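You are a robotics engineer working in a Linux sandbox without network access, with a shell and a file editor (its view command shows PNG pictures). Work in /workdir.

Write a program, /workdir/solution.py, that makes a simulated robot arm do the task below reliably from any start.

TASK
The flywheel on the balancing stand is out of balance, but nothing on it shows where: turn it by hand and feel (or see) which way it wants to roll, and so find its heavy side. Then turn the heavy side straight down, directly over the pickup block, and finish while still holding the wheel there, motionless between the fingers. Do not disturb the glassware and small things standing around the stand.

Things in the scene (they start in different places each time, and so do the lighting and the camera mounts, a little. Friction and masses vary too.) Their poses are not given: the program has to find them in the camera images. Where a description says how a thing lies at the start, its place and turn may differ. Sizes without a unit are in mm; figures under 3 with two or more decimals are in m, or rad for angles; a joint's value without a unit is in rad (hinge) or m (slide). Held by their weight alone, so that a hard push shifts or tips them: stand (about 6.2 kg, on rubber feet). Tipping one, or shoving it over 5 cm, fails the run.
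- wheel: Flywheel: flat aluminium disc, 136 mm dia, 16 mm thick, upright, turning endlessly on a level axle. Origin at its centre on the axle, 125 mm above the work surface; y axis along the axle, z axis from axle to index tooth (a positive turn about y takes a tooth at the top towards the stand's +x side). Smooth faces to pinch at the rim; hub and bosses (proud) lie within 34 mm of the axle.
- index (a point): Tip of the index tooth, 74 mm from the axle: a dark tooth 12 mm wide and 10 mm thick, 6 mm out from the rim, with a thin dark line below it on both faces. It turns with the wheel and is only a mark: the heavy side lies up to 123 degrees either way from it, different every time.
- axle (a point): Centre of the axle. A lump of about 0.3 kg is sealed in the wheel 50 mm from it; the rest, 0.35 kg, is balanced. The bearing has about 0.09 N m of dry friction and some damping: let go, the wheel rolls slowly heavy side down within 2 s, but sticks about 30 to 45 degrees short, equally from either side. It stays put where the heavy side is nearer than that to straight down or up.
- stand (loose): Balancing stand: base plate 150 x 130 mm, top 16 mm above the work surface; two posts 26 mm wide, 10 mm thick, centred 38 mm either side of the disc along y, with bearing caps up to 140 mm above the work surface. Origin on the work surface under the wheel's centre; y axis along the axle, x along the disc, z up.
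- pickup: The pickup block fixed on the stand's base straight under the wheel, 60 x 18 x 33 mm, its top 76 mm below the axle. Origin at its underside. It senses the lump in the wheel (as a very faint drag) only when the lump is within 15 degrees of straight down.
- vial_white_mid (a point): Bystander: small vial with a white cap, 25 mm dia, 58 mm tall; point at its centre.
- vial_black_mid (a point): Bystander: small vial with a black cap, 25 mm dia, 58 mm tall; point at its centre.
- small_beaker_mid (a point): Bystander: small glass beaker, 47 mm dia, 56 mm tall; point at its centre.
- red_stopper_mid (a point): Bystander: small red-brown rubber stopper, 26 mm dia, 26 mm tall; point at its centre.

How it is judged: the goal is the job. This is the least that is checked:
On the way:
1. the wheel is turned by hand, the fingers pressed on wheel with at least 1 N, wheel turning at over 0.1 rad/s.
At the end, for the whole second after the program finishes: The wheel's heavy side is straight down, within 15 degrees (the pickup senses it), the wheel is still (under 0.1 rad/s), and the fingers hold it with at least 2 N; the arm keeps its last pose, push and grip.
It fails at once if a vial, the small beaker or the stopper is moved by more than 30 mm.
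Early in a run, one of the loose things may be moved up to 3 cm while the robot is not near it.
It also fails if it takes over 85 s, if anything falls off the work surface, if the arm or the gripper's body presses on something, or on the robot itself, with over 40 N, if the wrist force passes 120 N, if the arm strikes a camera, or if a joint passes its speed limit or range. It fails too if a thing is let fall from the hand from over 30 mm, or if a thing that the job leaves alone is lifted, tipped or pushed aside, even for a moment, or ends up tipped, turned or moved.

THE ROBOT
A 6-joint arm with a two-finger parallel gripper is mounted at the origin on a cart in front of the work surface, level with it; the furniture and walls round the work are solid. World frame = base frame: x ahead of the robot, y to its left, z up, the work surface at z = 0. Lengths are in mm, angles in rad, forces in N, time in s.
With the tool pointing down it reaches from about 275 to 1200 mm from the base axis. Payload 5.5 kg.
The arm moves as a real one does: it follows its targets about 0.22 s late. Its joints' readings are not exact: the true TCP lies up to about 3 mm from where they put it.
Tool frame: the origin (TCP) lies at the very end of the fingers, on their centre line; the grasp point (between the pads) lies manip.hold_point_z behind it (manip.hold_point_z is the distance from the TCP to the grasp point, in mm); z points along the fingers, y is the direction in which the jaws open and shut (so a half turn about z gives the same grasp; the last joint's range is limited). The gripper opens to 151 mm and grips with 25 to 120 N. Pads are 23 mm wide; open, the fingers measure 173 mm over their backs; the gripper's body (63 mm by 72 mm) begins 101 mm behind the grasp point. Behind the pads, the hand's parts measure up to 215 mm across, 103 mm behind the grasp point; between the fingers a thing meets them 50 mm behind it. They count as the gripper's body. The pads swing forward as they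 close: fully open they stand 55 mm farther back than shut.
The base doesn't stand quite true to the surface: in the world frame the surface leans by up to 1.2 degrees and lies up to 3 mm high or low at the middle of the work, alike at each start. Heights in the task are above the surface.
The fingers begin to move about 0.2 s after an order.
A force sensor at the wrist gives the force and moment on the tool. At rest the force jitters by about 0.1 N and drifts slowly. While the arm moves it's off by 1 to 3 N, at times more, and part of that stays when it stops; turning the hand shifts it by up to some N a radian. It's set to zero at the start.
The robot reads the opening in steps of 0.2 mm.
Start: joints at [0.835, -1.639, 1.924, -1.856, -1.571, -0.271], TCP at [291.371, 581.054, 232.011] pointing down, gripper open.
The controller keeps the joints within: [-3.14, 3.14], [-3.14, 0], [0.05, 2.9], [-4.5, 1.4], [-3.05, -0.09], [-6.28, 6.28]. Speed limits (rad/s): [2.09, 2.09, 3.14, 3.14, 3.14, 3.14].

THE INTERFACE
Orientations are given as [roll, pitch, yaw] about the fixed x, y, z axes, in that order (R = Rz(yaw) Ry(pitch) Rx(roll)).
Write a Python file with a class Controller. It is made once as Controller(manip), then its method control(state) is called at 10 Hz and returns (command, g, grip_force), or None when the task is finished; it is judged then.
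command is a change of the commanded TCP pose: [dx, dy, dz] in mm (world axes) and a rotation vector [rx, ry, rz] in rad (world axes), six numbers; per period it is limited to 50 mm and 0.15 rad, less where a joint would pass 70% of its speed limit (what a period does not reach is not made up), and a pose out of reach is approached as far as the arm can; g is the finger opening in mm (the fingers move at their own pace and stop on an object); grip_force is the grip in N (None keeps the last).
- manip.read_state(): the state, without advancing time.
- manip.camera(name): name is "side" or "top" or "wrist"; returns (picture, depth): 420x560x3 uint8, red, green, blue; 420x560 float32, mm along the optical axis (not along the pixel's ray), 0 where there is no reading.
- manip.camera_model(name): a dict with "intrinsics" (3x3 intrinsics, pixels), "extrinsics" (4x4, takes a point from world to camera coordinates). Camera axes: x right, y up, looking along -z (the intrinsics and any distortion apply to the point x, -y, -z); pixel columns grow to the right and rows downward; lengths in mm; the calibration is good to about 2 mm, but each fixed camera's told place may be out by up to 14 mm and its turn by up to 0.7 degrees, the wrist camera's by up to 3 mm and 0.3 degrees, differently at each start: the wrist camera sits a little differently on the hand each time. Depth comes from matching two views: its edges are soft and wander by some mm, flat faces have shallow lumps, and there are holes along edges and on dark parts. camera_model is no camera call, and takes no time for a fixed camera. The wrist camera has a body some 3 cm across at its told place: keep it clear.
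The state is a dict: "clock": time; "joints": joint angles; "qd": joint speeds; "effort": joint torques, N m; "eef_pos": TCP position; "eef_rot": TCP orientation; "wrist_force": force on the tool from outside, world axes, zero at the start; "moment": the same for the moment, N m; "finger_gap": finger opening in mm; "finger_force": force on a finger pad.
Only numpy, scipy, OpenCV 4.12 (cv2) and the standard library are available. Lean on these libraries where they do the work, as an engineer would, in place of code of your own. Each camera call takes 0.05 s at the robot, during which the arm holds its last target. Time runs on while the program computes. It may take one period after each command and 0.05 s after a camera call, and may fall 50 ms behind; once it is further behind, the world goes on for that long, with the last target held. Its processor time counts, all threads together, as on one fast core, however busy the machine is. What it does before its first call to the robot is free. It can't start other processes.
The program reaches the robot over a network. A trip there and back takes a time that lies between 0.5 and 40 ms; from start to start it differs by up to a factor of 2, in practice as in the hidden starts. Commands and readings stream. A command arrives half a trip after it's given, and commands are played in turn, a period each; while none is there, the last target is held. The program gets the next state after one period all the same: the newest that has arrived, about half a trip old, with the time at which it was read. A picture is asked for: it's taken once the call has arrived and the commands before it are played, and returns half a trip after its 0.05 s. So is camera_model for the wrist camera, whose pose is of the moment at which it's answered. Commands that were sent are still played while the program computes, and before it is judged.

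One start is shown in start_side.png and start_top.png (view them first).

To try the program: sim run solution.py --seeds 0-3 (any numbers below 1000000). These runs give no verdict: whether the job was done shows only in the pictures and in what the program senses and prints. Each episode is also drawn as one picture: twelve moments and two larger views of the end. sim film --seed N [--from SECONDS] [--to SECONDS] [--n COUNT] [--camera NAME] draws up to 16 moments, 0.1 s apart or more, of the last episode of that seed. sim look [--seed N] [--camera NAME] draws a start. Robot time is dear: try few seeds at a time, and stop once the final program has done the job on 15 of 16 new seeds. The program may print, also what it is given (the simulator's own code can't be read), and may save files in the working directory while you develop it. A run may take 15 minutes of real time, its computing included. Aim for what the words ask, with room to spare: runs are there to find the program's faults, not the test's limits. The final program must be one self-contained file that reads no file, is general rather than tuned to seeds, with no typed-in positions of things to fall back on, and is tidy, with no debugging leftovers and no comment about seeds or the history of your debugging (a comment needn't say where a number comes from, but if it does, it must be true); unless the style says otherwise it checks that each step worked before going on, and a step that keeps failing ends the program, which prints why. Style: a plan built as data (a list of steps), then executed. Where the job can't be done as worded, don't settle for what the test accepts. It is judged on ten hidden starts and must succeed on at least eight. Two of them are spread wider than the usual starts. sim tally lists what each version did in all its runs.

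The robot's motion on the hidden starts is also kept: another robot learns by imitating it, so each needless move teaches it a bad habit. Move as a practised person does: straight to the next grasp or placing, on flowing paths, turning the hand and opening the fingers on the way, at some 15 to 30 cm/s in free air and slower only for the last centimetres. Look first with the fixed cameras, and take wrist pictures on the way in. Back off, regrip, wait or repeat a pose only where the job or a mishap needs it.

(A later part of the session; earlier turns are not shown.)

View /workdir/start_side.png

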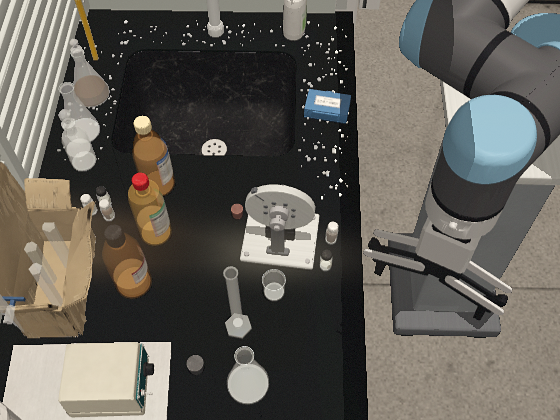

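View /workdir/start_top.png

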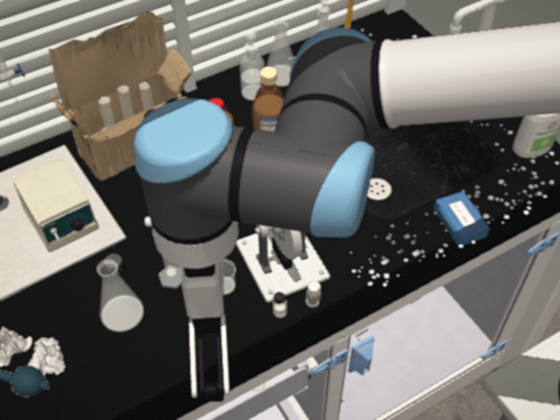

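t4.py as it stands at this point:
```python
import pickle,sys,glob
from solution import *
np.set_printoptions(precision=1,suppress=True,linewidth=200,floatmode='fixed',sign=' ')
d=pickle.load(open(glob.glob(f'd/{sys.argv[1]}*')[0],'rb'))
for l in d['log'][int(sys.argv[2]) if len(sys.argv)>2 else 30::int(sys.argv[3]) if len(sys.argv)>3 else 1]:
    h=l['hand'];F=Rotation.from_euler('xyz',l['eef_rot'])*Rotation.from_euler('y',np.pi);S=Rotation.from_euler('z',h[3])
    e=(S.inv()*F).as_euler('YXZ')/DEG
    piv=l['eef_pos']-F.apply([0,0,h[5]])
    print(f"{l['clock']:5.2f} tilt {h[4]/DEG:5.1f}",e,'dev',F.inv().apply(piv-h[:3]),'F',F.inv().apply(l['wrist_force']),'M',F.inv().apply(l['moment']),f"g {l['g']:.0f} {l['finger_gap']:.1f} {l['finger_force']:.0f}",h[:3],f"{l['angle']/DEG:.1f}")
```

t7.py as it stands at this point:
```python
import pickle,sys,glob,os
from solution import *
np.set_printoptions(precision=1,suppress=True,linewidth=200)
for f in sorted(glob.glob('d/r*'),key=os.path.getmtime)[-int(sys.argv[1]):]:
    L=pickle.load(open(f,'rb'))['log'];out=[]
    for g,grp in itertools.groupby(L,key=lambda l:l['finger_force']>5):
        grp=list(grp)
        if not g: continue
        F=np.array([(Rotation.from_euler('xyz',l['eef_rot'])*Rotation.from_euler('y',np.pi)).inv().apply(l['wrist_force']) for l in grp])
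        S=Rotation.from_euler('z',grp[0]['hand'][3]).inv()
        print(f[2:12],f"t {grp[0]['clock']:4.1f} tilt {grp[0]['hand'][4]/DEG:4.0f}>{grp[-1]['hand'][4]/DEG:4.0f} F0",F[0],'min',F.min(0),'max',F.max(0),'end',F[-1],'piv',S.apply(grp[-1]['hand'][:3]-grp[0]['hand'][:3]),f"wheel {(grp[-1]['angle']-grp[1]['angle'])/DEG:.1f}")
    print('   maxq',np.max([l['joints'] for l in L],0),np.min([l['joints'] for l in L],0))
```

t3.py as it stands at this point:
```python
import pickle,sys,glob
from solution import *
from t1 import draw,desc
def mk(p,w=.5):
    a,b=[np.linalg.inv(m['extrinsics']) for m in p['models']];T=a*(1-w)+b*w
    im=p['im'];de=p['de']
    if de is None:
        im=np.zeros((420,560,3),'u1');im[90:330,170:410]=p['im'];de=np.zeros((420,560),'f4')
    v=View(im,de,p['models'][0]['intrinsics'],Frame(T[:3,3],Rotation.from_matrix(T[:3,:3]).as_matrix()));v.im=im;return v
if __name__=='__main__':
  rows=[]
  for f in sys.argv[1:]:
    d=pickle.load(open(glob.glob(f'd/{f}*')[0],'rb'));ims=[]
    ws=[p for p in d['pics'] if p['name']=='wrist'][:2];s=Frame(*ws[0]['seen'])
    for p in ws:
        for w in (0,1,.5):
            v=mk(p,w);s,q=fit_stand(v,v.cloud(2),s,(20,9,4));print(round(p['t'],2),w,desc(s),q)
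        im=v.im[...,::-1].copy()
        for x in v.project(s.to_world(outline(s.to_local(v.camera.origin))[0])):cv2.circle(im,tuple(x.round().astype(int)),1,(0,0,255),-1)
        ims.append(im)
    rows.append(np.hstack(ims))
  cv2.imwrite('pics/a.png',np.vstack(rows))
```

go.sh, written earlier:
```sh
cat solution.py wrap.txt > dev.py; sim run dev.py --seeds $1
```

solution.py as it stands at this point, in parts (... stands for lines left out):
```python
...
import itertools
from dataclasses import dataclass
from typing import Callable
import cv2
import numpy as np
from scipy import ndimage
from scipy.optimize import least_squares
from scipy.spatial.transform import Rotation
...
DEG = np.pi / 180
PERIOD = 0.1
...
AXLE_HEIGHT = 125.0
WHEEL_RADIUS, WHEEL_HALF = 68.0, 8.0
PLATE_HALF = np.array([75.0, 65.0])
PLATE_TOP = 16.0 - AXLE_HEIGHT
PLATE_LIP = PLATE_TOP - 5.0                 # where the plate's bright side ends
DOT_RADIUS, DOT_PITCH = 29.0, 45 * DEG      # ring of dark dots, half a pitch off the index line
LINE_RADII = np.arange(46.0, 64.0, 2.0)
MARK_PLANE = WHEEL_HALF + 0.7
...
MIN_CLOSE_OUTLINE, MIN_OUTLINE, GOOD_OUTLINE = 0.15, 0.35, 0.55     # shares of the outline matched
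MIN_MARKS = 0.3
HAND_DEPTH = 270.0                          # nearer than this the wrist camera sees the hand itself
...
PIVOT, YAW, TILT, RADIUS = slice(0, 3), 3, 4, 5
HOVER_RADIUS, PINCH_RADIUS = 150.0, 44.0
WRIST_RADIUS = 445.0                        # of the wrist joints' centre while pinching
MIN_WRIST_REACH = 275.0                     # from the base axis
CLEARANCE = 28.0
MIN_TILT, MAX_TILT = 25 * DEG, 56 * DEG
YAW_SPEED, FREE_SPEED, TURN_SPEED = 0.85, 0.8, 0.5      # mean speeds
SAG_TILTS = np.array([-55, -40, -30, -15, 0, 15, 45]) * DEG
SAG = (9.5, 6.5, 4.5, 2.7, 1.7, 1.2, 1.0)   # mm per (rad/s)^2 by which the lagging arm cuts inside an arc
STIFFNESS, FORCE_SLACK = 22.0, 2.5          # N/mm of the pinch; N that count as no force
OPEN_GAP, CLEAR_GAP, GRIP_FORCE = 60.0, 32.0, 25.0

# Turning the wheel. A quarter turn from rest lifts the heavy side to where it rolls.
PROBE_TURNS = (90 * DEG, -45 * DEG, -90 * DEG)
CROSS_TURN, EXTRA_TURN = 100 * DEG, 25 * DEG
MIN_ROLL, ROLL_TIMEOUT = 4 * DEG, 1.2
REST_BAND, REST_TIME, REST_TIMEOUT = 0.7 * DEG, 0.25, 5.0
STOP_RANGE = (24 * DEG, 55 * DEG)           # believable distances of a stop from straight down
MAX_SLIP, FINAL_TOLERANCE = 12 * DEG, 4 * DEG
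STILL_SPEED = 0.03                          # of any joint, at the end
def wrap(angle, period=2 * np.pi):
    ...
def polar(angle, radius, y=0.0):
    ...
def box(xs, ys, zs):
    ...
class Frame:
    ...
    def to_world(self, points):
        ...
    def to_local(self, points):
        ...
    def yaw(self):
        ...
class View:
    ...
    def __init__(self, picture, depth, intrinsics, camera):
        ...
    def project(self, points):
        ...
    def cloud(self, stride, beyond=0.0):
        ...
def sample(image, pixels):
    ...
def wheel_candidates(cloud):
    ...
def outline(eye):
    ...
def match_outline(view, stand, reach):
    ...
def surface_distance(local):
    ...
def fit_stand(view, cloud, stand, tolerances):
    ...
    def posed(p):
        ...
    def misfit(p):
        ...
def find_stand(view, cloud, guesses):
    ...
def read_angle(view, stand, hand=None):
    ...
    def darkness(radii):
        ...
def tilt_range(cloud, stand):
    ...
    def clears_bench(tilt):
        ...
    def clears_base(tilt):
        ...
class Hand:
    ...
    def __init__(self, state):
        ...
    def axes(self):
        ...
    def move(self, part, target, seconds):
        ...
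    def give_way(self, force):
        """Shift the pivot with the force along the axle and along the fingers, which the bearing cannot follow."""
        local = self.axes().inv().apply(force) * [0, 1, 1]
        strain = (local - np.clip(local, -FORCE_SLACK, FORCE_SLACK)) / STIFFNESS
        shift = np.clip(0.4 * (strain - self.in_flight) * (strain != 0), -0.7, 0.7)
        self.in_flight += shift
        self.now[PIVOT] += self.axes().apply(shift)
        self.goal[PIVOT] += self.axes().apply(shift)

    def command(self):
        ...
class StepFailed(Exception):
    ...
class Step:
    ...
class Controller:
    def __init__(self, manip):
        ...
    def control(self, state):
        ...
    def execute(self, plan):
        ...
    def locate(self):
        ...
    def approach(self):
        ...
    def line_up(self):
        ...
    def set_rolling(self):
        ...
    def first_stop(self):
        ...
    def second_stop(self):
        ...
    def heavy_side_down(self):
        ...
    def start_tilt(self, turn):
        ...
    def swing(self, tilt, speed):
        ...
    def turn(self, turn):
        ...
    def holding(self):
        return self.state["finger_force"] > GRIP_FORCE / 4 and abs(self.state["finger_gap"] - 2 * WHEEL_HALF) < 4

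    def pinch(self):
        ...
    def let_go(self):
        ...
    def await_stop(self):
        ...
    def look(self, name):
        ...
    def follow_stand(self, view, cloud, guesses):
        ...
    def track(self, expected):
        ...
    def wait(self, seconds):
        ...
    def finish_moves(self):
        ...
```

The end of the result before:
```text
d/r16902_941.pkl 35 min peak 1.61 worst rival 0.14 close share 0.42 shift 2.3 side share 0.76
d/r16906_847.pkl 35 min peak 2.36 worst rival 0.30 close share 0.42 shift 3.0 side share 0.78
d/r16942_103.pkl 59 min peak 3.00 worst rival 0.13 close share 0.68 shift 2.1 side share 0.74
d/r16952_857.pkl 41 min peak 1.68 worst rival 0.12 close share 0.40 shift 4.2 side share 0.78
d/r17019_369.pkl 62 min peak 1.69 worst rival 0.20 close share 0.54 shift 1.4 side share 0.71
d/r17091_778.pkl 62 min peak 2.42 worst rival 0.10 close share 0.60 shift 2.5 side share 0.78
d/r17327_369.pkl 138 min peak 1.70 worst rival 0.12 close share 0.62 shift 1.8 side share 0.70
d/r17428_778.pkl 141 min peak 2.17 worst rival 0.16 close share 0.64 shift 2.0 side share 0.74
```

```bash
cd /workdir; sim run solution.py --seeds 100-107 | grep -v drawn; sim run solution.py --seeds 108-115 | grep -v drawn; sim tally
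```

```text
seed 100: ran (20.63 s, 0.13 s of it while the program computed)
  peaks (forces smoothed over 0.04 s; joint_speed as a share of its limit): {'wrist_N': 16.99, 'joint_speed': 0.56}
  printed:
    The wheel stuck 37.7 degrees short on either side; it is held 0.8 degrees from the middle.
seed 101: ran (25.16 s, 0.14 s of it while the program computed)
  peaks (forces smoothed over 0.04 s; joint_speed as a share of its limit): {'wrist_N': 19.45, 'joint_speed': 0.55}
  printed:
    Try 1 to set the wheel rolling: the fingers did not close on the wheel.
    The wheel stuck 41.5 degrees short on either side; it is held 0.5 degrees from the middle.
seed 102: ran (15.35 s, 0.16 s of it while the program computed)
  peaks (forces smoothed over 0.04 s; joint_speed as a share of its limit): {'wrist_N': 37.07, 'joint_speed': 0.54}
  printed:
    The wheel stuck 35.5 degrees short on either side; it is held 3.0 degrees from the middle.
seed 103: ran (21.4 s, 0.07 s of it while the program computed)
  peaks (forces smoothed over 0.04 s; joint_speed as a share of its limit): {'wrist_N': 22.19, 'joint_speed': 0.51}
  printed:
    The wheel stuck 33.5 degrees short on either side; it is held 0.0 degrees from the middle.
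seed 104: ran (14.72 s, 0.08 s of it while the program computed)
  peaks (forces smoothed over 0.04 s; joint_speed as a share of its limit): {'wrist_N': 13.95, 'joint_speed': 0.52}
  printed:
    The wheel stuck 33.5 degrees short on either side; it is held 0.5 degrees from the middle.
seed 105: ran (15.17 s, 0.14 s of it while the program computed)
  peaks (forces smoothed over 0.04 s; joint_speed as a share of its limit): {'wrist_N': 27.96, 'joint_speed': 0.49}
  printed:
    The wheel stuck 32.8 degrees short on either side; it is held 0.2 degrees from the middle.
seed 106: ran (15.05 s, 0.14 s of it while the program computed)
  peaks (forces smoothed over 0.04 s; joint_speed as a share of its limit): {'wrist_N': 19.9, 'joint_speed': 0.53}
  printed:
    The wheel stuck 37.5 degrees short on either side; it is held 0.5 degrees from the middle.
seed 107: ran (20.47 s, 0.12 s of it while the program computed)
  peaks (forces smoothed over 0.04 s; joint_speed as a share of its limit): {'wrist_N': 26.39, 'joint_speed': 0.53}
  printed:
    The wheel stuck 36.3 degrees short on either side; it is held 0.3 degrees from the middle.
8 run
seed 108: ran (22.97 s, 0.1 s of it while the program computed)
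  peaks (forces smoothed over 0.04 s; joint_speed as a share of its limit): {'wrist_N': 26.57, 'joint_speed': 0.55}
  printed:
    The wheel stuck 41.2 degrees short on either side; it is held 2.8 degrees from the middle.
seed 109: ran (21.17 s, 0.13 s of it while the program computed)
  peaks (forces smoothed over 0.04 s; joint_speed as a share of its limit): {'wrist_N': 36.39, 'joint_speed': 0.49}
  printed:
    The wheel stuck 35.2 degrees short on either side; it is held 0.3 degrees from the middle.
seed 110: ran (20.9 s, 0.11 s of it while the program computed)
  peaks (forces smoothed over 0.04 s; joint_speed as a share of its limit): {'wrist_N': 17.84, 'joint_speed': 0.55}
  printed:
    The wheel stuck 36.5 degrees short on either side; it is held 1.5 degrees from the middle.
seed 111: ran (22.37 s, 0.16 s of it while the program computed)
  peaks (forces smoothed over 0.04 s; joint_speed as a share of its limit): {'wrist_N': 14.08, 'joint_speed': 0.55}
  printed:
    The wheel stuck 33.5 degrees short on either side; it is held 0.5 degrees from the middle.
seed 112: ran (15.17 s, 0.05 s of it while the program computed)
  peaks (forces smoothed over 0.04 s; joint_speed as a share of its limit): {'wrist_N': 23.97, 'joint_speed': 0.52}
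  printed:
    The wheel stuck 38.5 degrees short on either side; it is held 0.0 degrees from the middle.
seed 113: ran (14.75 s, 0.07 s of it while the program computed)
  peaks (forces smoothed over 0.04 s; joint_speed as a share of its limit): {'wrist_N': 33.22, 'joint_speed': 0.53}
  printed:
    The wheel stuck 31.2 degrees short on either side; it is held 0.8 degrees from the middle.
seed 114: ran (15.02 s, 0.07 s of it while the program computed)
  peaks (forces smoothed over 0.04 s; joint_speed as a share of its limit): {'wrist_N': 19.61, 'joint_speed': 0.55}
  printed:
    The wheel stuck 36.2 degrees short on either side; it is held 0.2 degrees from the middle.
seed 115: ran (16.51 s, 0.14 s of it while the program computed)
  peaks (forces smoothed over 0.04 s; joint_speed as a share of its limit): {'wrist_N': 29.18, 'joint_speed': 0.56}
  printed:
    Try 1 to turn the heavy side down and hold it: the wheel is 4 degrees off.
    The wheel stuck 33.5 degrees short on either side; it is held 0.5 degrees from the middle.
8 run
version 1, dump.py: 1 runs, on seeds 0; peak wrist force 0 N, highest fall 0 mm, largest shift of a thing to be left alone 1 mm
version 2, dump.py: 4 runs, on seeds 1-4; peak wrist force 1 N, highest fall 0 mm, largest shift of a thing to be left alone 1 mm
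version 3, dev.py: 2 runs, on seeds 1-2; peak wrist force 56 N, highest fall 0 mm, largest shift of a thing to be left alone 1 mm
version 4, dev.py: 1 runs, on seeds 2; peak wrist force 55 N, highest fall 0 mm, largest shift of a thing to be left alone 1 mm
version 5, dev.py: 4 runs, on seeds 1-4; peak wrist force 44 N, highest fall 0 mm, largest shift of a thing to be left alone 1 mm
version 6, dev.py: 6 runs, on seeds 10-15; peak wrist force 26 N, highest fall 0 mm, largest shift of a thing to be left alone 1 mm
version 7, dev.py: 2 runs, on seeds 14-15; peak wrist force 19 N, highest fall 0 mm, largest shift of a thing to be left alone 1 mm
version 8, solution.py as it stands: 16 runs, on seeds 100-115; peak wrist force 37 N, highest fall 0 mm, largest shift of a thing to be left alone 1 mm
```

```bash
cd /workdir; rm d/r*; bash go.sh 101; python3 t4.py $(ls -t d|head -1) 34 | head -45 | cut -c1-150; bash go.sh 115;  python3 t7.py 2
```

View /workdir/pics/film_21_101.png

```text
seed 101: ran (24.84 s, 0.1 s of it while the program computed)
  peaks (forces smoothed over 0.04 s; joint_speed as a share of its limit): {'wrist_N': 18.98, 'joint_speed': 0.55}
  printed:
    Try 1 to set the wheel rolling: the fingers did not close on the wheel.
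    The wheel stuck 42.0 degrees short on either side; it is held 0.5 degrees from the middle.
    r18047_711 tilts [-50.  50.] hand [565.2, 237.8, 127.8, 0.1, -0.1, 44.0] yaw 4 seen [[568.0, 226.0, 127.0], [568.0, 226.0, 128.0], [568.0, 227.0, 129.0]] stops [(-1, np.float64(-62.0)), (1, np.float64(-146.0))]
seed 101 drawn, picture: /workdir/pics/film_37_101.png
1 run
 3.62 tilt -40.0 [-39.1  -0.0  -0.0] dev [  0.4   0.0  13.6] F [-0.6 -0.9 -0.1] M [ 0.0  2.1  0.0] g 60 59.9 0 [ 566.9  238.0  125.3] 0.0
 3.72 tilt -40.0 [-39.6  -0.0  -0.0] dev [ 0.1 -0.0  7.5] F [-0.3 -0.7 -0.2] M [ 0.0  2.1  0.0] g 60 59.9 0 [ 566.9  238.0  125.3] 0.0
 3.82 tilt -40.0 [-39.8  -0.0  -0.0] dev [-0.1 -0.0  3.6] F [-0.1 -0.6 -0.0] M [ 0.0  2.1  0.0] g 60 59.9 0 [ 566.9  238.0  125.3] 0.0
 3.92 tilt -40.0 [-39.9  -0.0  -0.0] dev [-0.1 -0.0  1.6] F [ 0.1 -0.7 -0.0] M [ 0.0  2.1  0.0] g 60 59.9 0 [ 566.9  238.0  125.3] 0.0
 4.02 tilt -40.0 [-40.0   0.3   0.4] dev [ 0.0 -0.3  0.5] F [-0.3 -0.4 -0.1] M [ 0.0  2.0  0.0] g 32 59.9 0 [ 566.7  238.2  125.4] 0.0
 4.18 tilt -40.0 [-40.0   0.6   0.8] dev [ 0.1 -0.5 -0.1] F [-0.1 -0.8 -0.1] M [-0.0  2.1  0.0] g 32 59.9 0 [ 566.5  238.5  125.4] 0.0
 4.28 tilt -40.0 [-40.0   0.5   0.6] dev [ 0.1 -0.5 -0.1] F [-0.3 -0.7  0.1] M [-0.0  2.1  0.0] g 0 59.9 0 [ 566.5  238.5  125.4] 0.0
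 4.48 tilt -40.0 [-40.0   0.2   0.2] dev [ 0.0 -0.1 -0.1] F [-0.4 -0.5 -0.1] M [ 0.0  2.1  0.0] g 0 32.3 0 [ 566.5  238.5  125.4] 0.0
 4.58 tilt -40.0 [-40.0   0.1   0.1] dev [ 0.1 -0.0  0.0] F [-0.2 -0.4  0.1] M [ 0.0  2.1  0.0] g 0 32.1 0 [ 566.5  238.5  125.4] 0.0
 4.68 tilt -40.0 [-40.0  -0.0   0.0] dev [ 0.3 -0.4 -0.0] F [-1.2 -6.0  8.3] M [-2.1  2.4 -0.0] g 0 21.9 24 [ 566.5  238.5  125.5] 0.0
 4.78 tilt -40.0 [-40.0  -0.0   0.0] dev [ 0.3 -0.3 -0.1] F [-1.2 -5.9  7.6] M [-2.1  2.4 -0.0] g 0 21.9 24 [ 566.4  238.4  125.6] 0.0
 4.88 tilt -40.0 [-40.0  -0.0  -0.0] dev [ 0.3 -0.3 -0.1] F [-1.0 -5.7  6.6] M [-2.0  2.3 -0.0] g 0 21.9 24 [ 566.4  238.4  125.6] 0.0
 4.98 tilt -40.0 [-40.0  -0.0  -0.0] dev [ 0.3 -0.3 -0.0] F [-0.7 -5.3  5.2] M [-1.9  2.2 -0.0] g 0 21.9 24 [ 566.4  238.3  125.6] 0.0
 5.08 tilt -40.0 [-40.0  -0.0  -0.0] dev [ 0.2 -0.4 -0.0] F [-0.5 -5.3  3.9] M [-1.9  2.1 -0.0] g 0 21.9 24 [ 566.4  238.3  125.6] 0.0
 5.18 tilt -40.0 [-40.0  -0.0  -0.0] dev [ 0.2 -0.4  0.0] F [-0.0 -5.3  3.0] M [-1.8  2.0 -0.0] g 0 21.7 25 [ 566.4  238.3  125.6] 0.0
 5.28 tilt -40.0 [-40.0  -0.0  -0.0] dev [ 0.2 -0.3  0.1] F [ 0.2 -5.2  2.5] M [-1.8  2.0 -0.0] g 0 21.7 25 [ 566.4  238.3  125.6] 0.0
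 5.38 tilt -40.0 [-40.0  -0.0  -0.0] dev [ 0.2 -0.3  0.1] F [ 0.3 -5.0  2.5] M [-1.7  1.9 -0.0] g 0 21.7 25 [ 566.4  238.3  125.6] 0.0
 5.48 tilt -40.0 [-40.0  -0.0  -0.0] dev [ 0.2 -0.3  0.1] F [ 0.1 -4.9  2.6] M [-1.6  2.0 -0.0] g 0 21.7 25 [ 566.4  238.2  125.6] 0.0
 5.58 tilt -40.0 [-40.0  -0.0  -0.0] dev [ 0.2 -0.3  0.1] F [ 0.0 -4.8  2.7] M [-1.6  2.0 -0.0] g 0 21.7 25 [ 566.4  238.2  125.6] 0.0
 5.68 tilt -40.0 [-40.0  -0.0  -0.0] dev [ 0.2 -0.3  0.1] F [ 0.1 -4.6  2.7] M [-1.5  2.0 -0.0] g 0 21.7 25 [ 566.4  238.2  125.6] 0.0
 5.78 tilt -40.0 [-40.0  -0.0  -0.0] dev [ 0.2 -0.3  0.0] F [ 0.1 -4.5  2.8] M [-1.5  2.0 -0.0] g 0 21.7 25 [ 566.4  238.2  125.6] 0.0
 5.88 tilt -40.0 [-40.0  -0.0  -0.0] dev [ 0.2 -0.3  0.0] F [ 0.2 -4.4  2.6] M [-1.4  1.9 -0.0] g 0 21.7 25 [ 566.4  238.2  125.6] 0.0
 5.98 tilt -40.0 [-40.0  -0.0  -0.0] dev [ 0.2 -0.3  0.1] F [ 0.2 -4.4  2.5] M [-1.4  2.0 -0.0] g 0 21.7 25 [ 566.4  238.1  125.6] 0.0
 6.08 tilt -40.0 [-40.0  -0.0  -0.0] dev [ 0.2 -0.3  0.1] F [ 0.2 -4.1  2.6] M [-1.4  1.9 -0.0] g 0 21.7 25 [ 566.4  238.1  125.6] 0.0
 6.18 tilt -40.0 [-40.0  -0.0  -0.0] dev [ 0.2 -0.3  0.1] F [ 0.2 -3.9  2.5] M [-1.3  1.9 -0.0] g 0 21.7 25 [ 566.4  238.1  125.6] 0.0
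 6.28 tilt -40.0 [-40.0  -0.0  -0.0] dev [ 0.2 -0.3  0.1] F [ 0.2 -4.0  2.5] M [-1.3  1.9 -0.0] g 0 21.7 25 [ 566.4  238.1  125.6] 0.0
 6.38 tilt -40.0 [-40.0  -0.0  -0.0] dev [ 0.2 -0.3  0.1] F [ 0.1 -4.0  2.5] M [-1.3  1.9 -0.0] g 32 21.7 25 [ 566.4  238.1  125.6] 0.0
 6.48 tilt -40.0 [-40.0  -0.0  -0.0] dev [ 0.2 -0.3  0.1] F [ 0.2 -4.0  2.4] M [-1.3  1.9 -0.0] g 32 21.7 25 [ 566.4  238.1  125.6] 0.0
 6.58 tilt -40.0 [-40.0  -0.0  -0.0] dev [ 0.2 -0.3  0.1] F [ 0.1 -3.9  2.5] M [-1.3  1.9 -0.0] g 32 21.7 25 [ 566.4  238.1  125.6] 0.0
 6.68 tilt -39.4 [-40.0  -0.0  -0.0] dev [ 0.0 -0.0 -0.0] F [-0.1 -0.6  0.1] M [ 0.0  2.1  0.0] g 32 31.9 0 [ 566.4  238.1  125.6] 0.0
 6.78 tilt -37.7 [-40.0   0.0   0.0] dev [-0.1 -0.0 -0.0] F [-0.3 -0.6 -0.2] M [ 0.0  2.1  0.0] g 32 32.1 0 [ 566.4  238.1  125.6] 0.0
 6.88 tilt -34.9 [-39.7  -0.0   0.0] dev [-0.2  0.0 -0.1] F [-0.8 -0.5  0.2] M [ 0.0  2.1  0.0] g 32 32.1 0 [ 566.4  238.1  125.6] 0.0
 6.98 tilt -31.3 [-38.8  -0.0   0.0] dev [-0.4  0.0 -0.1] F [-1.1 -0.2 -0.2] M [ 0.0  2.1  0.0] g 32 32.1 0 [ 566.4  238.1  125.6] 0.0
 7.08 tilt -27.0 [-37.1  -0.0   0.0] dev [-0.4  0.1 -0.1] F [-1.0 -0.7  0.0] M [ 0.0  2.0  0.0] g 32 32.1 0 [ 566.4  238.1  125.6] 0.0
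 7.18 tilt -22.5 [-34.5  -0.0   0.0] dev [-0.1  0.1 -0.2] F [-0.9 -0.5  0.7] M [ 0.0  1.9  0.0] g 32 32.1 0 [ 566.4  238.1  125.6] 0.0
 7.28 tilt -18.0 [-31.2  -0.0   0.0] dev [ 0.3  0.1 -0.2] F [-0.9  0.0  0.7] M [ 0.0  1.7  0.0] g 32 32.1 0 [ 566.4  238.1  125.6] 0.0
 7.38 tilt -13.8 [-27.2  -0.0   0.0] dev [ 0.8  0.2 -0.2] F [-1.0 -0.6  0.7] M [ 0.0  1.5  0.0] g 32 32.1 0 [ 566.4  238.1  125.6] 0.0
 7.48 tilt -10.1 [-23.0  -0.0   0.0] dev [ 1.1  0.1 -0.1] F [-0.6 -0.5 -0.6] M [ 0.0  1.2  0.0] g 32 32.1 0 [ 566.4  238.1  125.6] 0.0
 7.58 tilt  -7.3 [-18.7  -0.0   0.0] dev [ 1.2  0.1 -0.1] F [-0.1 -0.2  0.9] M [ 0.0  1.0  0.0] g 32 32.1 0 [ 566.4  238.1  125.6] 0.0
 7.68 tilt  -5.6 [-14.7  -0.0   0.0] dev [ 1.1  0.1 -0.0] F [ 0.2  0.1  0.7] M [ 0.0  0.7  0.0] g 32 32.1 0 [ 566.4  238.1  125.6] 0.0
 7.78 tilt  -5.0 [-11.3  -0.0   0.0] dev [ 1.0  0.0  0.0] F [-0.0 -0.5  0.3] M [ 0.0  0.5  0.0] g 32 32.1 0 [ 566.4  238.1  125.6] 0.0
 7.88 tilt  -5.0 [-8.5 -0.0  0.0] dev [ 0.8 -0.0  0.0] F [ 0.1 -0.8 -0.3] M [ 0.0  0.3  0.0] g 32 32.1 0 [ 566.4  238.1  125.6] 0.0
 7.98 tilt  -5.0 [-6.8 -0.0 -0.0] dev [ 0.6 -0.0  0.0] F [ 0.4 -0.2 -0.0] M [ 0.0  0.3  0.0] g 32 32.1 0 [ 566.4  238.1  125.6] 0.0
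 8.08 tilt  -5.0 [-5.8 -0.0 -0.0] dev [ 0.4 -0.0  0.1] F [-0.0 -0.5 -0.0] M [ 0.0  0.3  0.0] g 32 32.1 0 [ 566.4  238.1  125.6] 0.0
 8.18 tilt  -5.0 [-5.3 -0.0 -0.0] dev [ 0.2 -0.0  0.0] F [-0.1 -0.7  0.1] M [ 0.0  0.3  0.0] g 0 32.1 0 [ 566.4  238.1  125.6] 0.0
seed 115: ran (16.12 s, 0.07 s of it while the program computed)
  peaks (forces smoothed over 0.04 s; joint_speed as a share of its limit): {'wrist_N': 29.64, 'joint_speed': 0.56}
  printed:
    Try 1 to turn the heavy side down and hold it: the wheel is 5 degrees off.
    The wheel stuck 34.0 degrees short on either side; it is held 1.0 degrees from the middle.
    r18111_929 tilts [-47.  53.] hand [542.3, 256.7, 121.5, 0.4, -0.3, 44.0] yaw 22 seen [[554.0, 245.0, 116.0], [554.0, 244.0, 115.0], [554.0, 246.0, 118.0]] stops [(-1, np.float64(-34.5)), (1, np.float64(-102.5))]
seed 115 drawn, picture: /workdir/pics/film_38_115.png
1 run
r18047_711 t  4.7 tilt  -40> -40 F0 [-1.2 -6.   8.3] min [-1.2 -6.   2.4] max [ 0.3 -3.9  8.3] end [ 0.1 -3.9  2.5] piv [-0.1 -0.3  0.1] wheel 0.0
r18047_711 t  8.6 tilt   -5> -50 F0 [-1.4  0.6  3.7] min [ -4.5  -5.5 -11.9] max [ 1.6  0.8 17. ] end [ 1.1 -2.5 -8.3] piv [-0.4 -0.2  0.7] wheel -50.5
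r18047_711 t 14.9 tilt   50> -50 F0 [-1.3 10.2  7. ] min [-4.  -6.7 -5.2] max [ 2.9 10.2 18.8] end [ 2.6 -3.5 -3.3] piv [-0.6 -0.   1.5] wheel -84.0
r18047_711 t 21.0 tilt  -50>  -8 F0 [-0.7 -4.7 11.3] min [-1.1 -4.7 -9.3] max [ 3.7  2.  11.3] end [ 3.2  2.  -4.3] piv [-0.2 -0.1 -0.2] wheel 41.5
   maxq [ 0.8 -1.   2.8 -1.1 -1.5 -0.3] [ 0.1 -2.1  1.4 -3.3 -1.6 -3.1]
r18111_929 t  5.1 tilt   53> -47 F0 [ -0.3 -10.9   4. ] min [ -0.4 -10.9 -27.5] max [12.4  2.4  4.8] end [ 4.6  1.2 -5. ] piv [ 1.4 -0.6 -4.2] wheel -68.0
r18111_929 t 11.3 tilt  -47> -18 F0 [-1.7  1.7 11.8] min [-10.    0.   -1.7] max [-0.3  6.7 24.8] end [-0.4  0.2 -1.5] piv [-0.9  0.2  2. ] wheel 32.0
   maxq [ 0.8 -1.   2.8 -1.  -1.2 -0.3] [-0.2 -2.1  1.3 -3.  -1.7 -3.5]
Traceback (most recent call last):
  File "/workdir/t4.py", line 9, in <module>
    print(f"{l['clock']:5.2f} tilt {h[4]/DEG:5.1f}",e,'dev',F.inv().apply(piv-h[:3]),'F',F.inv().apply(l['wrist_force']),'M',F.inv().apply(l['moment']),f"g {l['g']:.0f} {l['finger_gap']:.1f} {l['finger_force']:.0f}",h[:3],f"{l['angle']/DEG:.1f}")
    ~~~~~^^^^^^^^^^^^^^^^^^^^^^^^^^^^^^^^^^^^^^^^^^^^^^^^^^^^^^^^^^^^^^^^^^^^^^^^^^^^^^^^^^^^^^^^^^^^^^^^^^^^^^^^^^^^^^^^^^^^^^^^^^^^^^^^^^^^^^^^^^^^^^^^^^^^^^^^^^^^^^^^^^^^^^^^^^^^^^^^^^^^^^^^^^^^^^^^^^^^^^^^^^^^^^^^^^^^^^^^^^^^^^^^^^^^^^^^^^^^^
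BrokenPipeError: [Errno 32] Broken pipe
```

```text
The path /workdir/pics/film_21_101.png does not exist. Please provide a valid path.
```

```bash
cd /workdir; sim film --seed 101 --from 4.3 --to 9 --n 6 --camera wrist; cat > t10.py <<'E'
from t3 import *
P=pickle.load(open(glob.glob('d/r18047*')[0],'rb'))['pics'];ims=[]
for i in (1,4,5,6):
    p=P[i];v=mk(p);s=Frame(*p['seen']);print(p['t'],p['hand'][4]/DEG,read_angle(v,s,p['hand'])/DEG)
    fx,fz=np.meshgrid(np.arange(-80,80,.4),np.arange(80,-80,-.4));ims.append(sample(v.grey,v.project(s.to_world(np.stack([fx,fx*0+8.7,fz],-1)))).astype('u1'))
cv2.imwrite('pics/a.png',np.hstack(ims))
print([round(read_angle(mk(p),Frame(*p['seen']),p['hand'])/DEG) for p in P[4:]])
E
python3 t10.py; ls -t pics | head -3
```

```text
picture: /workdir/pics/part_0_101.png
1.0 0.0 0.0
4.2833 -40.00000000000001 0.0
8.5833 -5.000000000000008 1.5000000000000084
10.9417 -50.00000000000001 -178.5
[0, 2, -178, -44, -179, -178, 179, 176, -107, -107, -107, -107, -107, -107, -107, 154, 154, 154, 154, 155, 157, 158, 160, 161, 162, 164, 164, 165, 166, -58, -58, -57, -57, -57, -57, -57, -56, -56, -56, -55, -149]
a.png
part_0_101.png
film_38_115.png
```

View /workdir/pics/part_0_101.png

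View /workdir/pics/a.png

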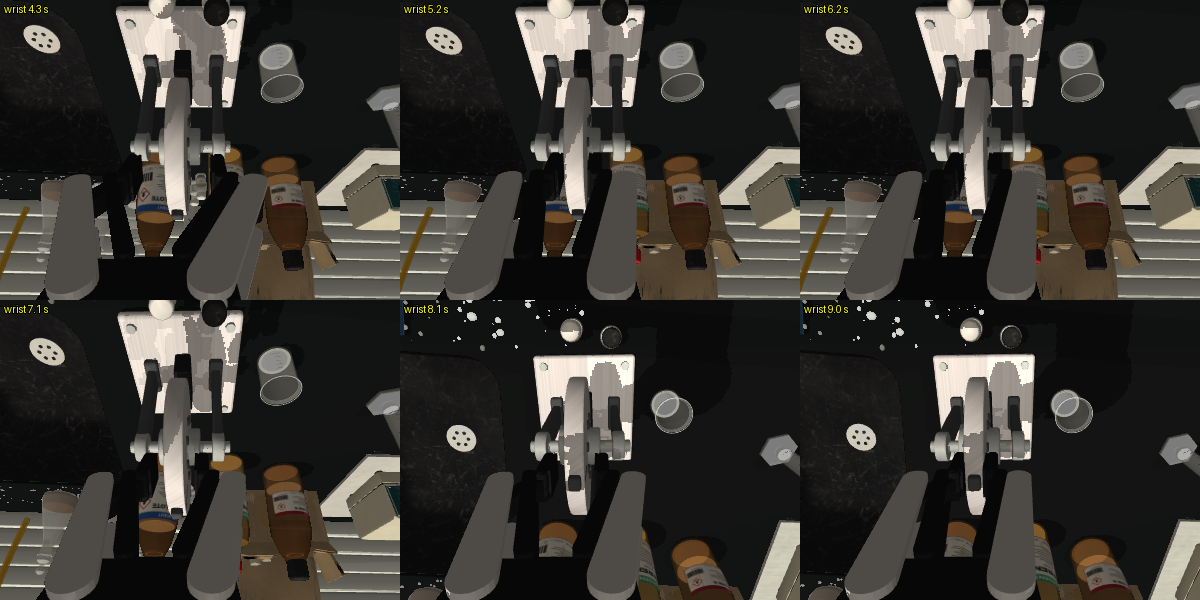

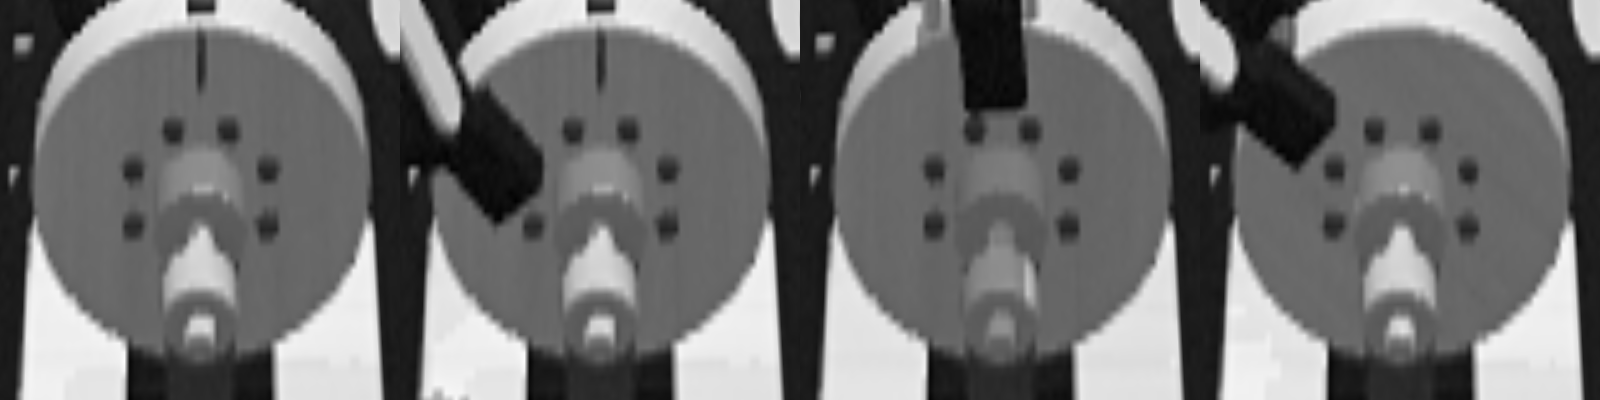

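```bash
cd /workdir; python3 - <<'E'
s=open('solution.py').read()
def rep(a,b):
    global s
    assert s.count(a)==1,a
    s=s.replace(a,b)
rep("""STIFFNESS, FORCE_SLACK = 22.0, 2.5          # N/mm of the pinch; N that count as no force
OPEN_GAP, CLEAR_GAP, GRIP_FORCE = 60.0, 32.0, 25.0
""","""STIFFNESS = 22.0                            # N/mm of arm and pinch
FORCE_SLACK = np.array([5.0, 2.5, 2.5])     # N along rim, axle and fingers that are not given way to
OPEN_GAP, CLEAR_GAP, GRIP_FORCE = 60.0, 36.0, 25.0
HELD_GAPS = (12.0, 27.0)                    # openings at which the fingers can be on the wheel
""")
rep('''"""Shift the pivot with the force along the axle and along the fingers, which the bearing cannot follow."""
        local = self.axes().inv().apply(force) * [0, 1, 1]''','''"""Shift the pivot with any force beyond what turning takes, so as not to strain the stand."""
        local = self.axes().inv().apply(force)''')
rep('abs(self.state["finger_gap"] - 2 * WHEEL_HALF) < 4','HELD_GAPS[0] < self.state["finger_gap"] < HELD_GAPS[1]')
open('solution.py','w').write(s)
E
rm d/r*; bash go.sh 101; bash go.sh 115; python3 t7.py 2
```

```text
seed 101: ran (22.84 s, 0.07 s of it while the program computed)
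  peaks (forces smoothed over 0.04 s; joint_speed as a share of its limit): {'wrist_N': 15.41, 'joint_speed': 0.55}
  printed:
    The wheel stuck 41.8 degrees short on either side; it is held 0.2 degrees from the middle.
    r18264_711 tilts [-50.  50.] hand [565.4, 238.5, 125.8, 0.1, 0.1, 44.0] yaw 4 seen [[568.0, 226.0, 127.0], [568.0, 227.0, 129.0], [568.0, 226.0, 128.0]] stops [(1, np.float64(80.0)), (-1, np.float64(163.5))]
seed 101 drawn, picture: /workdir/pics/film_39_101.png
1 run
seed 115: ran (15.09 s, 0.05 s of it while the program computed)
  peaks (forces smoothed over 0.04 s; joint_speed as a share of its limit): {'wrist_N': 28.83, 'joint_speed': 0.56}
  printed:
    The wheel stuck 33.0 degrees short on either side; it is held 3.0 degrees from the middle.
    r18346_929 tilts [-47.  53.] hand [542.4, 256.8, 121.2, 0.4, -0.2, 44.0] yaw 22 seen [[554.0, 245.0, 116.0], [554.0, 245.0, 117.0], [554.0, 245.0, 117.0]] stops [(-1, np.float64(-34.5)), (1, np.float64(-100.5))]
seed 115 drawn, picture: /workdir/pics/film_40_115.png
1 run
r18264_711 t  4.7 tilt  -40>  50 F0 [-1.2 -9.4 14. ] min [-3.1 -9.4 -8.1] max [-0.1  4.9 14. ] end [-0.7  3.6 -6.5] piv [-0.7 -0.  -0.6] wheel 94.0
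r18264_711 t 12.7 tilt  -50>  50 F0 [-0.7 -8.1 14. ] min [-3.5 -8.1 -4.7] max [-0.2  5.7 14. ] end [-0.9  4.5 -4.1] piv [-0.6 -0.   0.3] wheel 83.0
r18264_711 t 19.0 tilt   50>   8 F0 [-1.5  5.7  4.1] min [-1.9 -0.8  2.1] max [-0.7  5.7  5.3] end [-1.5 -0.5  4.6] piv [0.1 0.2 0.2] wheel -41.5
   maxq [ 0.8 -1.   2.8 -1.1 -1.5 -0.3] [ 0.1 -2.1  1.4 -3.4 -1.6 -3.1]
r18346_929 t  5.1 tilt   53> -47 F0 [-0.3 -8.5  3.5] min [ -0.3  -8.5 -26.6] max [12.3  1.7  4.4] end [ 4.8  0.4 -5.1] piv [ 1.9 -0.4 -4.1] wheel -66.0
r18346_929 t 11.6 tilt  -47> -14 F0 [-1.7  0.6 11.6] min [-10.4   0.5   4.7] max [-0.7  6.3 24.1] end [-5.1  1.   7.4] piv [-1.5  0.2  1.7] wheel 35.5
   maxq [ 0.8 -1.   2.8 -1.  -1.2 -0.3] [-0.2 -2.1  1.3 -3.  -1.7 -3.5]
```

```bash
cd /workdir; (sim run solution.py --seeds 200-207; sim run solution.py --seeds 208-215) > final.txt; grep -v -e drawn -e printed final.txt | sed 's/peaks (.*limit)://'; sim tally | tail -2; grep drawn final.txt | tail -9; python3 -m pyflakes solution.py 2>&1 | head; grep -n -i -e seed -e debug -e "print(" solution.py
```

```text
seed 200: ran (14.88 s, 0.05 s of it while the program computed)
   {'wrist_N': 23.15, 'joint_speed': 0.47}
    The wheel stuck 32.3 degrees short on either side; it is held 1.7 degrees from the middle.
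seed 201: ran (15.24 s, 0.06 s of it while the program computed)
   {'wrist_N': 50.55, 'joint_speed': 0.55}
    The wheel stuck 40.0 degrees short on either side; it is held 2.0 degrees from the middle.
seed 202: ran (14.94 s, 0.06 s of it while the program computed)
   {'wrist_N': 19.19, 'joint_speed': 0.56}
    The wheel stuck 34.7 degrees short on either side; it is held 1.3 degrees from the middle.
seed 203: ran (14.95 s, 0.06 s of it while the program computed)
   {'wrist_N': 25.96, 'joint_speed': 0.51}
    The wheel stuck 34.0 degrees short on either side; it is held 1.5 degrees from the middle.
seed 204: ran (22.22 s, 0.12 s of it while the program computed)
   {'wrist_N': 22.18, 'joint_speed': 0.52}
    The wheel stuck 35.0 degrees short on either side; it is held 1.5 degrees from the middle.
seed 205: ran (14.94 s, 0.07 s of it while the program computed)
   {'wrist_N': 23.34, 'joint_speed': 0.5}
    The wheel stuck 36.8 degrees short on either side; it is held 1.3 degrees from the middle.
seed 206: ran (22.47 s, 0.12 s of it while the program computed)
   {'wrist_N': 29.87, 'joint_speed': 0.55}
    The wheel stuck 39.3 degrees short on either side; it is held 2.2 degrees from the middle.
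seed 207: ran (21.52 s, 0.12 s of it while the program computed)
   {'wrist_N': 29.64, 'joint_speed': 0.5}
    The wheel stuck 37.8 degrees short on either side; it is held 1.2 degrees from the middle.
8 run
seed 208: ran (20.52 s, 0.05 s of it while the program computed)
   {'wrist_N': 28.54, 'joint_speed': 0.51}
    The wheel stuck 34.8 degrees short on either side; it is held 0.8 degrees from the middle.
seed 209: ran (22.99 s, 0.06 s of it while the program computed)
   {'wrist_N': 14.16, 'joint_speed': 0.53}
    The wheel stuck 39.7 degrees short on either side; it is held 0.3 degrees from the middle.
seed 210: ran (23.12 s, 0.12 s of it while the program computed)
   {'wrist_N': 26.56, 'joint_speed': 0.55}
    The wheel stuck 40.2 degrees short on either side; it is held 0.3 degrees from the middle.
seed 211: ran (15.0 s, 0.07 s of it while the program computed)
   {'wrist_N': 33.69, 'joint_speed': 0.52}
    The wheel stuck 35.8 degrees short on either side; it is held 1.3 degrees from the middle.
seed 212: ran (15.22 s, 0.12 s of it while the program computed)
   {'wrist_N': 27.41, 'joint_speed': 0.53}
    The wheel stuck 36.7 degrees short on either side; it is held 0.8 degrees from the middle.
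seed 213: ran (20.82 s, 0.08 s of it while the program computed)
   {'wrist_N': 20.4, 'joint_speed': 0.5}
    The wheel stuck 38.8 degrees short on either side; it is held 1.2 degrees from the middle.
seed 214: ran (20.38 s, 0.07 s of it while the program computed)
   {'wrist_N': 27.67, 'joint_speed': 0.51}
    The wheel stuck 33.5 degrees short on either side; it is held 0.0 degrees from the middle.
seed 215: ran (21.4 s, 0.14 s of it while the program computed)
   {'wrist_N': 15.61, 'joint_speed': 0.56}
    The wheel stuck 36.2 degrees short on either side; it is held 1.3 degrees from the middle.
8 run
version 10, dev.py: 2 runs, on seeds 101,115; peak wrist force 29 N, highest fall 0 mm, largest shift of a thing to be left alone 0 mm
version 11, solution.py as it stands: 16 runs, on seeds 200-215; peak wrist force 50 N, highest fall 0 mm, largest shift of a thing to be left alone 1 mm
seed 207 drawn, picture: /workdir/pics/film_48_207.png
seed 208 drawn, picture: /workdir/pics/film_56_208.png
seed 209 drawn, picture: /workdir/pics/film_56_209.png
seed 210 drawn, picture: /workdir/pics/film_56_210.png
seed 211 drawn, picture: /workdir/pics/film_56_211.png
seed 212 drawn, picture: /workdir/pics/film_56_212.png
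seed 213 drawn, picture: /workdir/pics/film_56_213.png
seed 214 drawn, picture: /workdir/pics/film_56_214.png
seed 215 drawn, picture: /workdir/pics/film_56_215.png
397:                    print(f"Try {attempt} to {step.name}: {failure}.")
400:                print(f"Giving up: could not {step.name}.")
483:        print(f"The wheel stuck {abs(second - middle) / DEG:.1f} degrees short on either side; "
```

```bash
cd /workdir; bash go.sh 201; python3 t7.py 1; python3 t4.py $(ls -t d|head -1) 40 2>/dev/null | head -24 | cut -c1-150
```

View /workdir/pics/film_48_201.png

```text
seed 201: ran (15.26 s, 0.07 s of it while the program computed)
  peaks (forces smoothed over 0.04 s; joint_speed as a share of its limit): {'wrist_N': 51.54, 'joint_speed': 0.55}
  printed:
    The wheel stuck 40.0 degrees short on either side; it is held 2.0 degrees from the middle.
    r18996_951 tilts [-56.  44.] hand [599.6, 240.6, 122.1, 0.2, -0.3, 44.0] yaw 13 seen [[608.0, 251.0, 120.0], [608.0, 250.0, 119.0], [608.0, 251.0, 121.0]] stops [(-1, np.float64(-31.0)), (1, np.float64(-111.0))]
seed 201 drawn, picture: /workdir/pics/film_57_201.png
1 run
r18996_951 t  5.1 tilt   44> -56 F0 [-1.4  2.4  3.2] min [ -1.4   1.3 -18.7] max [10.3  4.7  4.2] end [ 8.7  1.3 -8. ] piv [ 2.4  0.2 -1.4] wheel -80.0
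r18996_951 t 11.5 tilt  -56> -16 F0 [ 0.3 -0.7  7.9] min [-10.4  -0.7   4.9] max [ 0.5  4.1 50.9] end [-4.6  0.7  4.9] piv [-2.5  0.   2. ] wheel 41.0
   maxq [ 0.8 -1.   2.8 -1.1 -1.3 -0.3] [-0.1 -1.9  1.3 -3.7 -1.6 -3.3]
 4.33 tilt  44.0 [44.0  0.5 -0.5] dev [ 1.8 -0.0  1.1] F [-0.2  0.2  0.1] M [-0.0 -2.2  0.0] g 0 59.9 0 [ 599.8  240.3  121.4] -31.0
 4.83 tilt  44.0 [44.0  0.0 -0.0] dev [ 0.0  0.0  0.0] F [-0.4 -0.0 -0.1] M [ 0.0 -2.2  0.0] g 0 35.9 0 [ 599.8  240.3  121.4] -31.0
 4.92 tilt  44.0 [44.0  0.0 -0.0] dev [ 0.0  0.0  0.0] F [-0.3  0.0  0.1] M [-0.0 -2.2  0.0] g 0 35.9 0 [ 599.8  240.3  121.4] -31.0
 5.03 tilt  44.0 [44.0  0.0 -0.0] dev [-0.0  0.0  0.0] F [-0.4  0.1 -0.1] M [ 0.0 -2.2  0.0] g 0 23.0 0 [ 599.8  240.3  121.4] -31.0
 5.12 tilt  43.8 [44.0  0.0 -0.0] dev [-0.0  0.2  0.2] F [-1.4  2.4  3.2] M [ 1.0 -1.8 -0.3] g 0 15.0 25 [ 599.8  240.3  121.4] -31.0
 5.28 tilt  43.4 [44.0  0.0 -0.0] dev [-0.0  0.2  0.2] F [-1.3  2.5  3.1] M [ 1.0 -1.8 -0.3] g 0 15.0 25 [ 599.9  240.3  121.4] -31.0
 5.38 tilt  42.5 [43.9  0.0 -0.0] dev [ 0.0  0.2  0.2] F [-0.8  2.4  3.4] M [ 1.0 -2.0 -0.3] g 0 15.0 25 [ 599.9  240.3  121.4] -31.0
 5.48 tilt  41.4 [43.7  0.0 -0.0] dev [ 0.1  0.2  0.2] F [-0.9  2.5  4.0] M [ 1.1 -1.9 -0.3] g 0 15.0 25 [ 599.9  240.3  121.4] -31.0
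 5.58 tilt  40.0 [43.2  0.0 -0.0] dev [ 0.1  0.2  0.2] F [-1.0  2.4  4.1] M [ 1.0 -1.9 -0.3] g 0 15.0 25 [ 599.9  240.3  121.5] -31.0
 5.68 tilt  38.3 [42.5  0.0 -0.0] dev [ 0.1  0.2  0.2] F [-0.5  2.5  4.2] M [ 1.0 -1.9 -0.3] g 0 15.0 25 [ 599.9  240.4  121.5] -31.0
 5.78 tilt  36.3 [41.4  0.0 -0.0] dev [ 0.1  0.2  0.2] F [-0.8  2.7  3.0] M [ 1.0 -2.0 -0.3] g 0 15.0 25 [ 599.9  240.4  121.5] -31.0
 5.88 tilt  34.0 [40.1  0.0 -0.0] dev [ 0.2  0.2  0.2] F [ 0.1  2.1  3.1] M [ 1.0 -2.2 -0.3] g 0 15.0 25 [ 599.9  240.4  121.5] -31.0
 5.98 tilt  31.4 [38.4  0.0 -0.0] dev [ 0.2  0.2  0.2] F [ 0.5  2.4  3.4] M [ 1.0 -2.3 -0.3] g 0 15.0 25 [ 599.9  240.4  121.5] -31.0
 6.08 tilt  28.6 [36.5  0.0 -0.0] dev [ 0.3  0.2  0.3] F [ 1.1  2.5  3.4] M [ 1.0 -2.5 -0.3] g 0 15.0 25 [ 599.9  240.4  121.5] -31.0
 6.18 tilt  25.6 [34.2  0.0 -0.0] dev [ 0.4  0.2  0.3] F [ 2.0  2.4  3.2] M [ 1.0 -2.7 -0.3] g 0 15.0 25 [ 599.9  240.4  121.5] -31.0
 6.28 tilt  22.4 [31.8  0.0 -0.0] dev [ 0.5  0.2  0.4] F [ 2.5  2.5  3.3] M [ 1.0 -2.9 -0.3] g 0 15.0 25 [ 599.9  240.4  121.5] -31.0
 6.38 tilt  19.0 [29.0  0.0 -0.0] dev [ 0.6  0.2  0.4] F [ 3.5  2.0  2.5] M [ 1.0 -3.1 -0.3] g 0 15.0 25 [ 599.9  240.4  121.5] -31.0
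 6.48 tilt  15.4 [26.1  0.0 -0.0] dev [ 0.7  0.2  0.5] F [ 4.7  3.1  1.9] M [ 1.0 -3.3 -0.3] g 0 15.0 25 [ 599.9  240.4  121.5] -31.0
 6.58 tilt  11.7 [22.9  0.0 -0.0] dev [ 0.8  0.2  0.5] F [ 5.6  2.6  1.1] M [ 1.1 -3.5 -0.3] g 0 15.0 25 [ 599.9  240.4  121.5] -31.0
 6.68 tilt   7.9 [19.6  0.0 -0.0] dev [ 1.0  0.2  0.5] F [ 6.3  2.8  0.7] M [ 1.0 -3.8 -0.3] g 0 15.0 25 [ 599.9  240.4  121.5] -31.0
 6.78 tilt   4.0 [16.0  0.0 -0.0] dev [ 1.1  0.2  0.6] F [ 7.7  3.1 -1.2] M [ 1.0 -4.1 -0.3] g 0 15.0 25 [ 600.0  240.4  121.5] -31.0
 6.88 tilt   0.0 [12.4  0.1 -0.0] dev [ 1.1  0.2  0.6] F [ 8.5  2.9 -2.1] M [ 1.0 -4.2 -0.3] g 0 15.0 25 [ 600.0  240.4  121.5] -31.0
 6.98 tilt  -4.0 [ 8.6  0.1 -0.0] dev [ 1.2  0.2  0.6] F [ 7.8  2.6 -2.5] M [ 1.1 -3.9 -0.3] g 0 15.0 25 [ 600.0  240.4  121.4] -31.0
 7.08 tilt  -8.0 [ 4.7  0.1 -0.0] dev [ 1.3  0.2  0.6] F [ 8.9  2.6 -3.8] M [ 1.1 -3.8 -0.3] g 0 14.8 25 [ 600.1  240.4  121.4] -31.0
```

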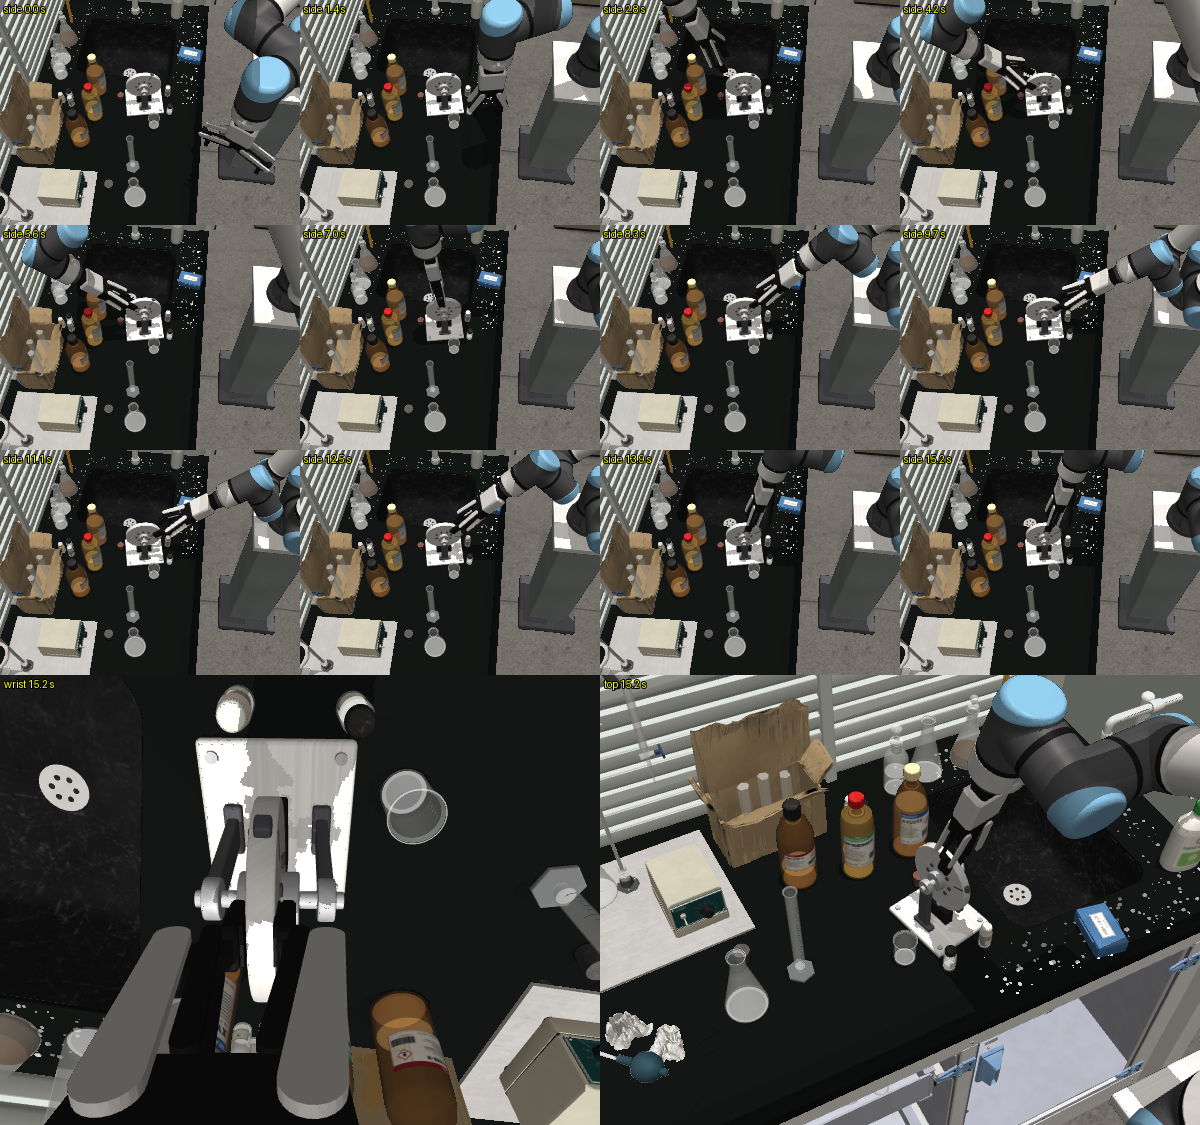

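```bash
cd /workdir; rm -rf d __pycache__ t[0-9]*.py k[0-9].py kin.py v.py v2.py vis.py rest.py consts.py dump.py dev.py wrap.txt go.sh final.txt; ls; sim tally | grep "as it stands"
```

```text
pics
solution.py
start_side.png
start_top.png
version 11, solution.py as it stands: 16 runs, on seeds 200-215; peak wrist force 50 N, highest fall 0 mm, largest shift of a thing to be left alone 1 mm
```

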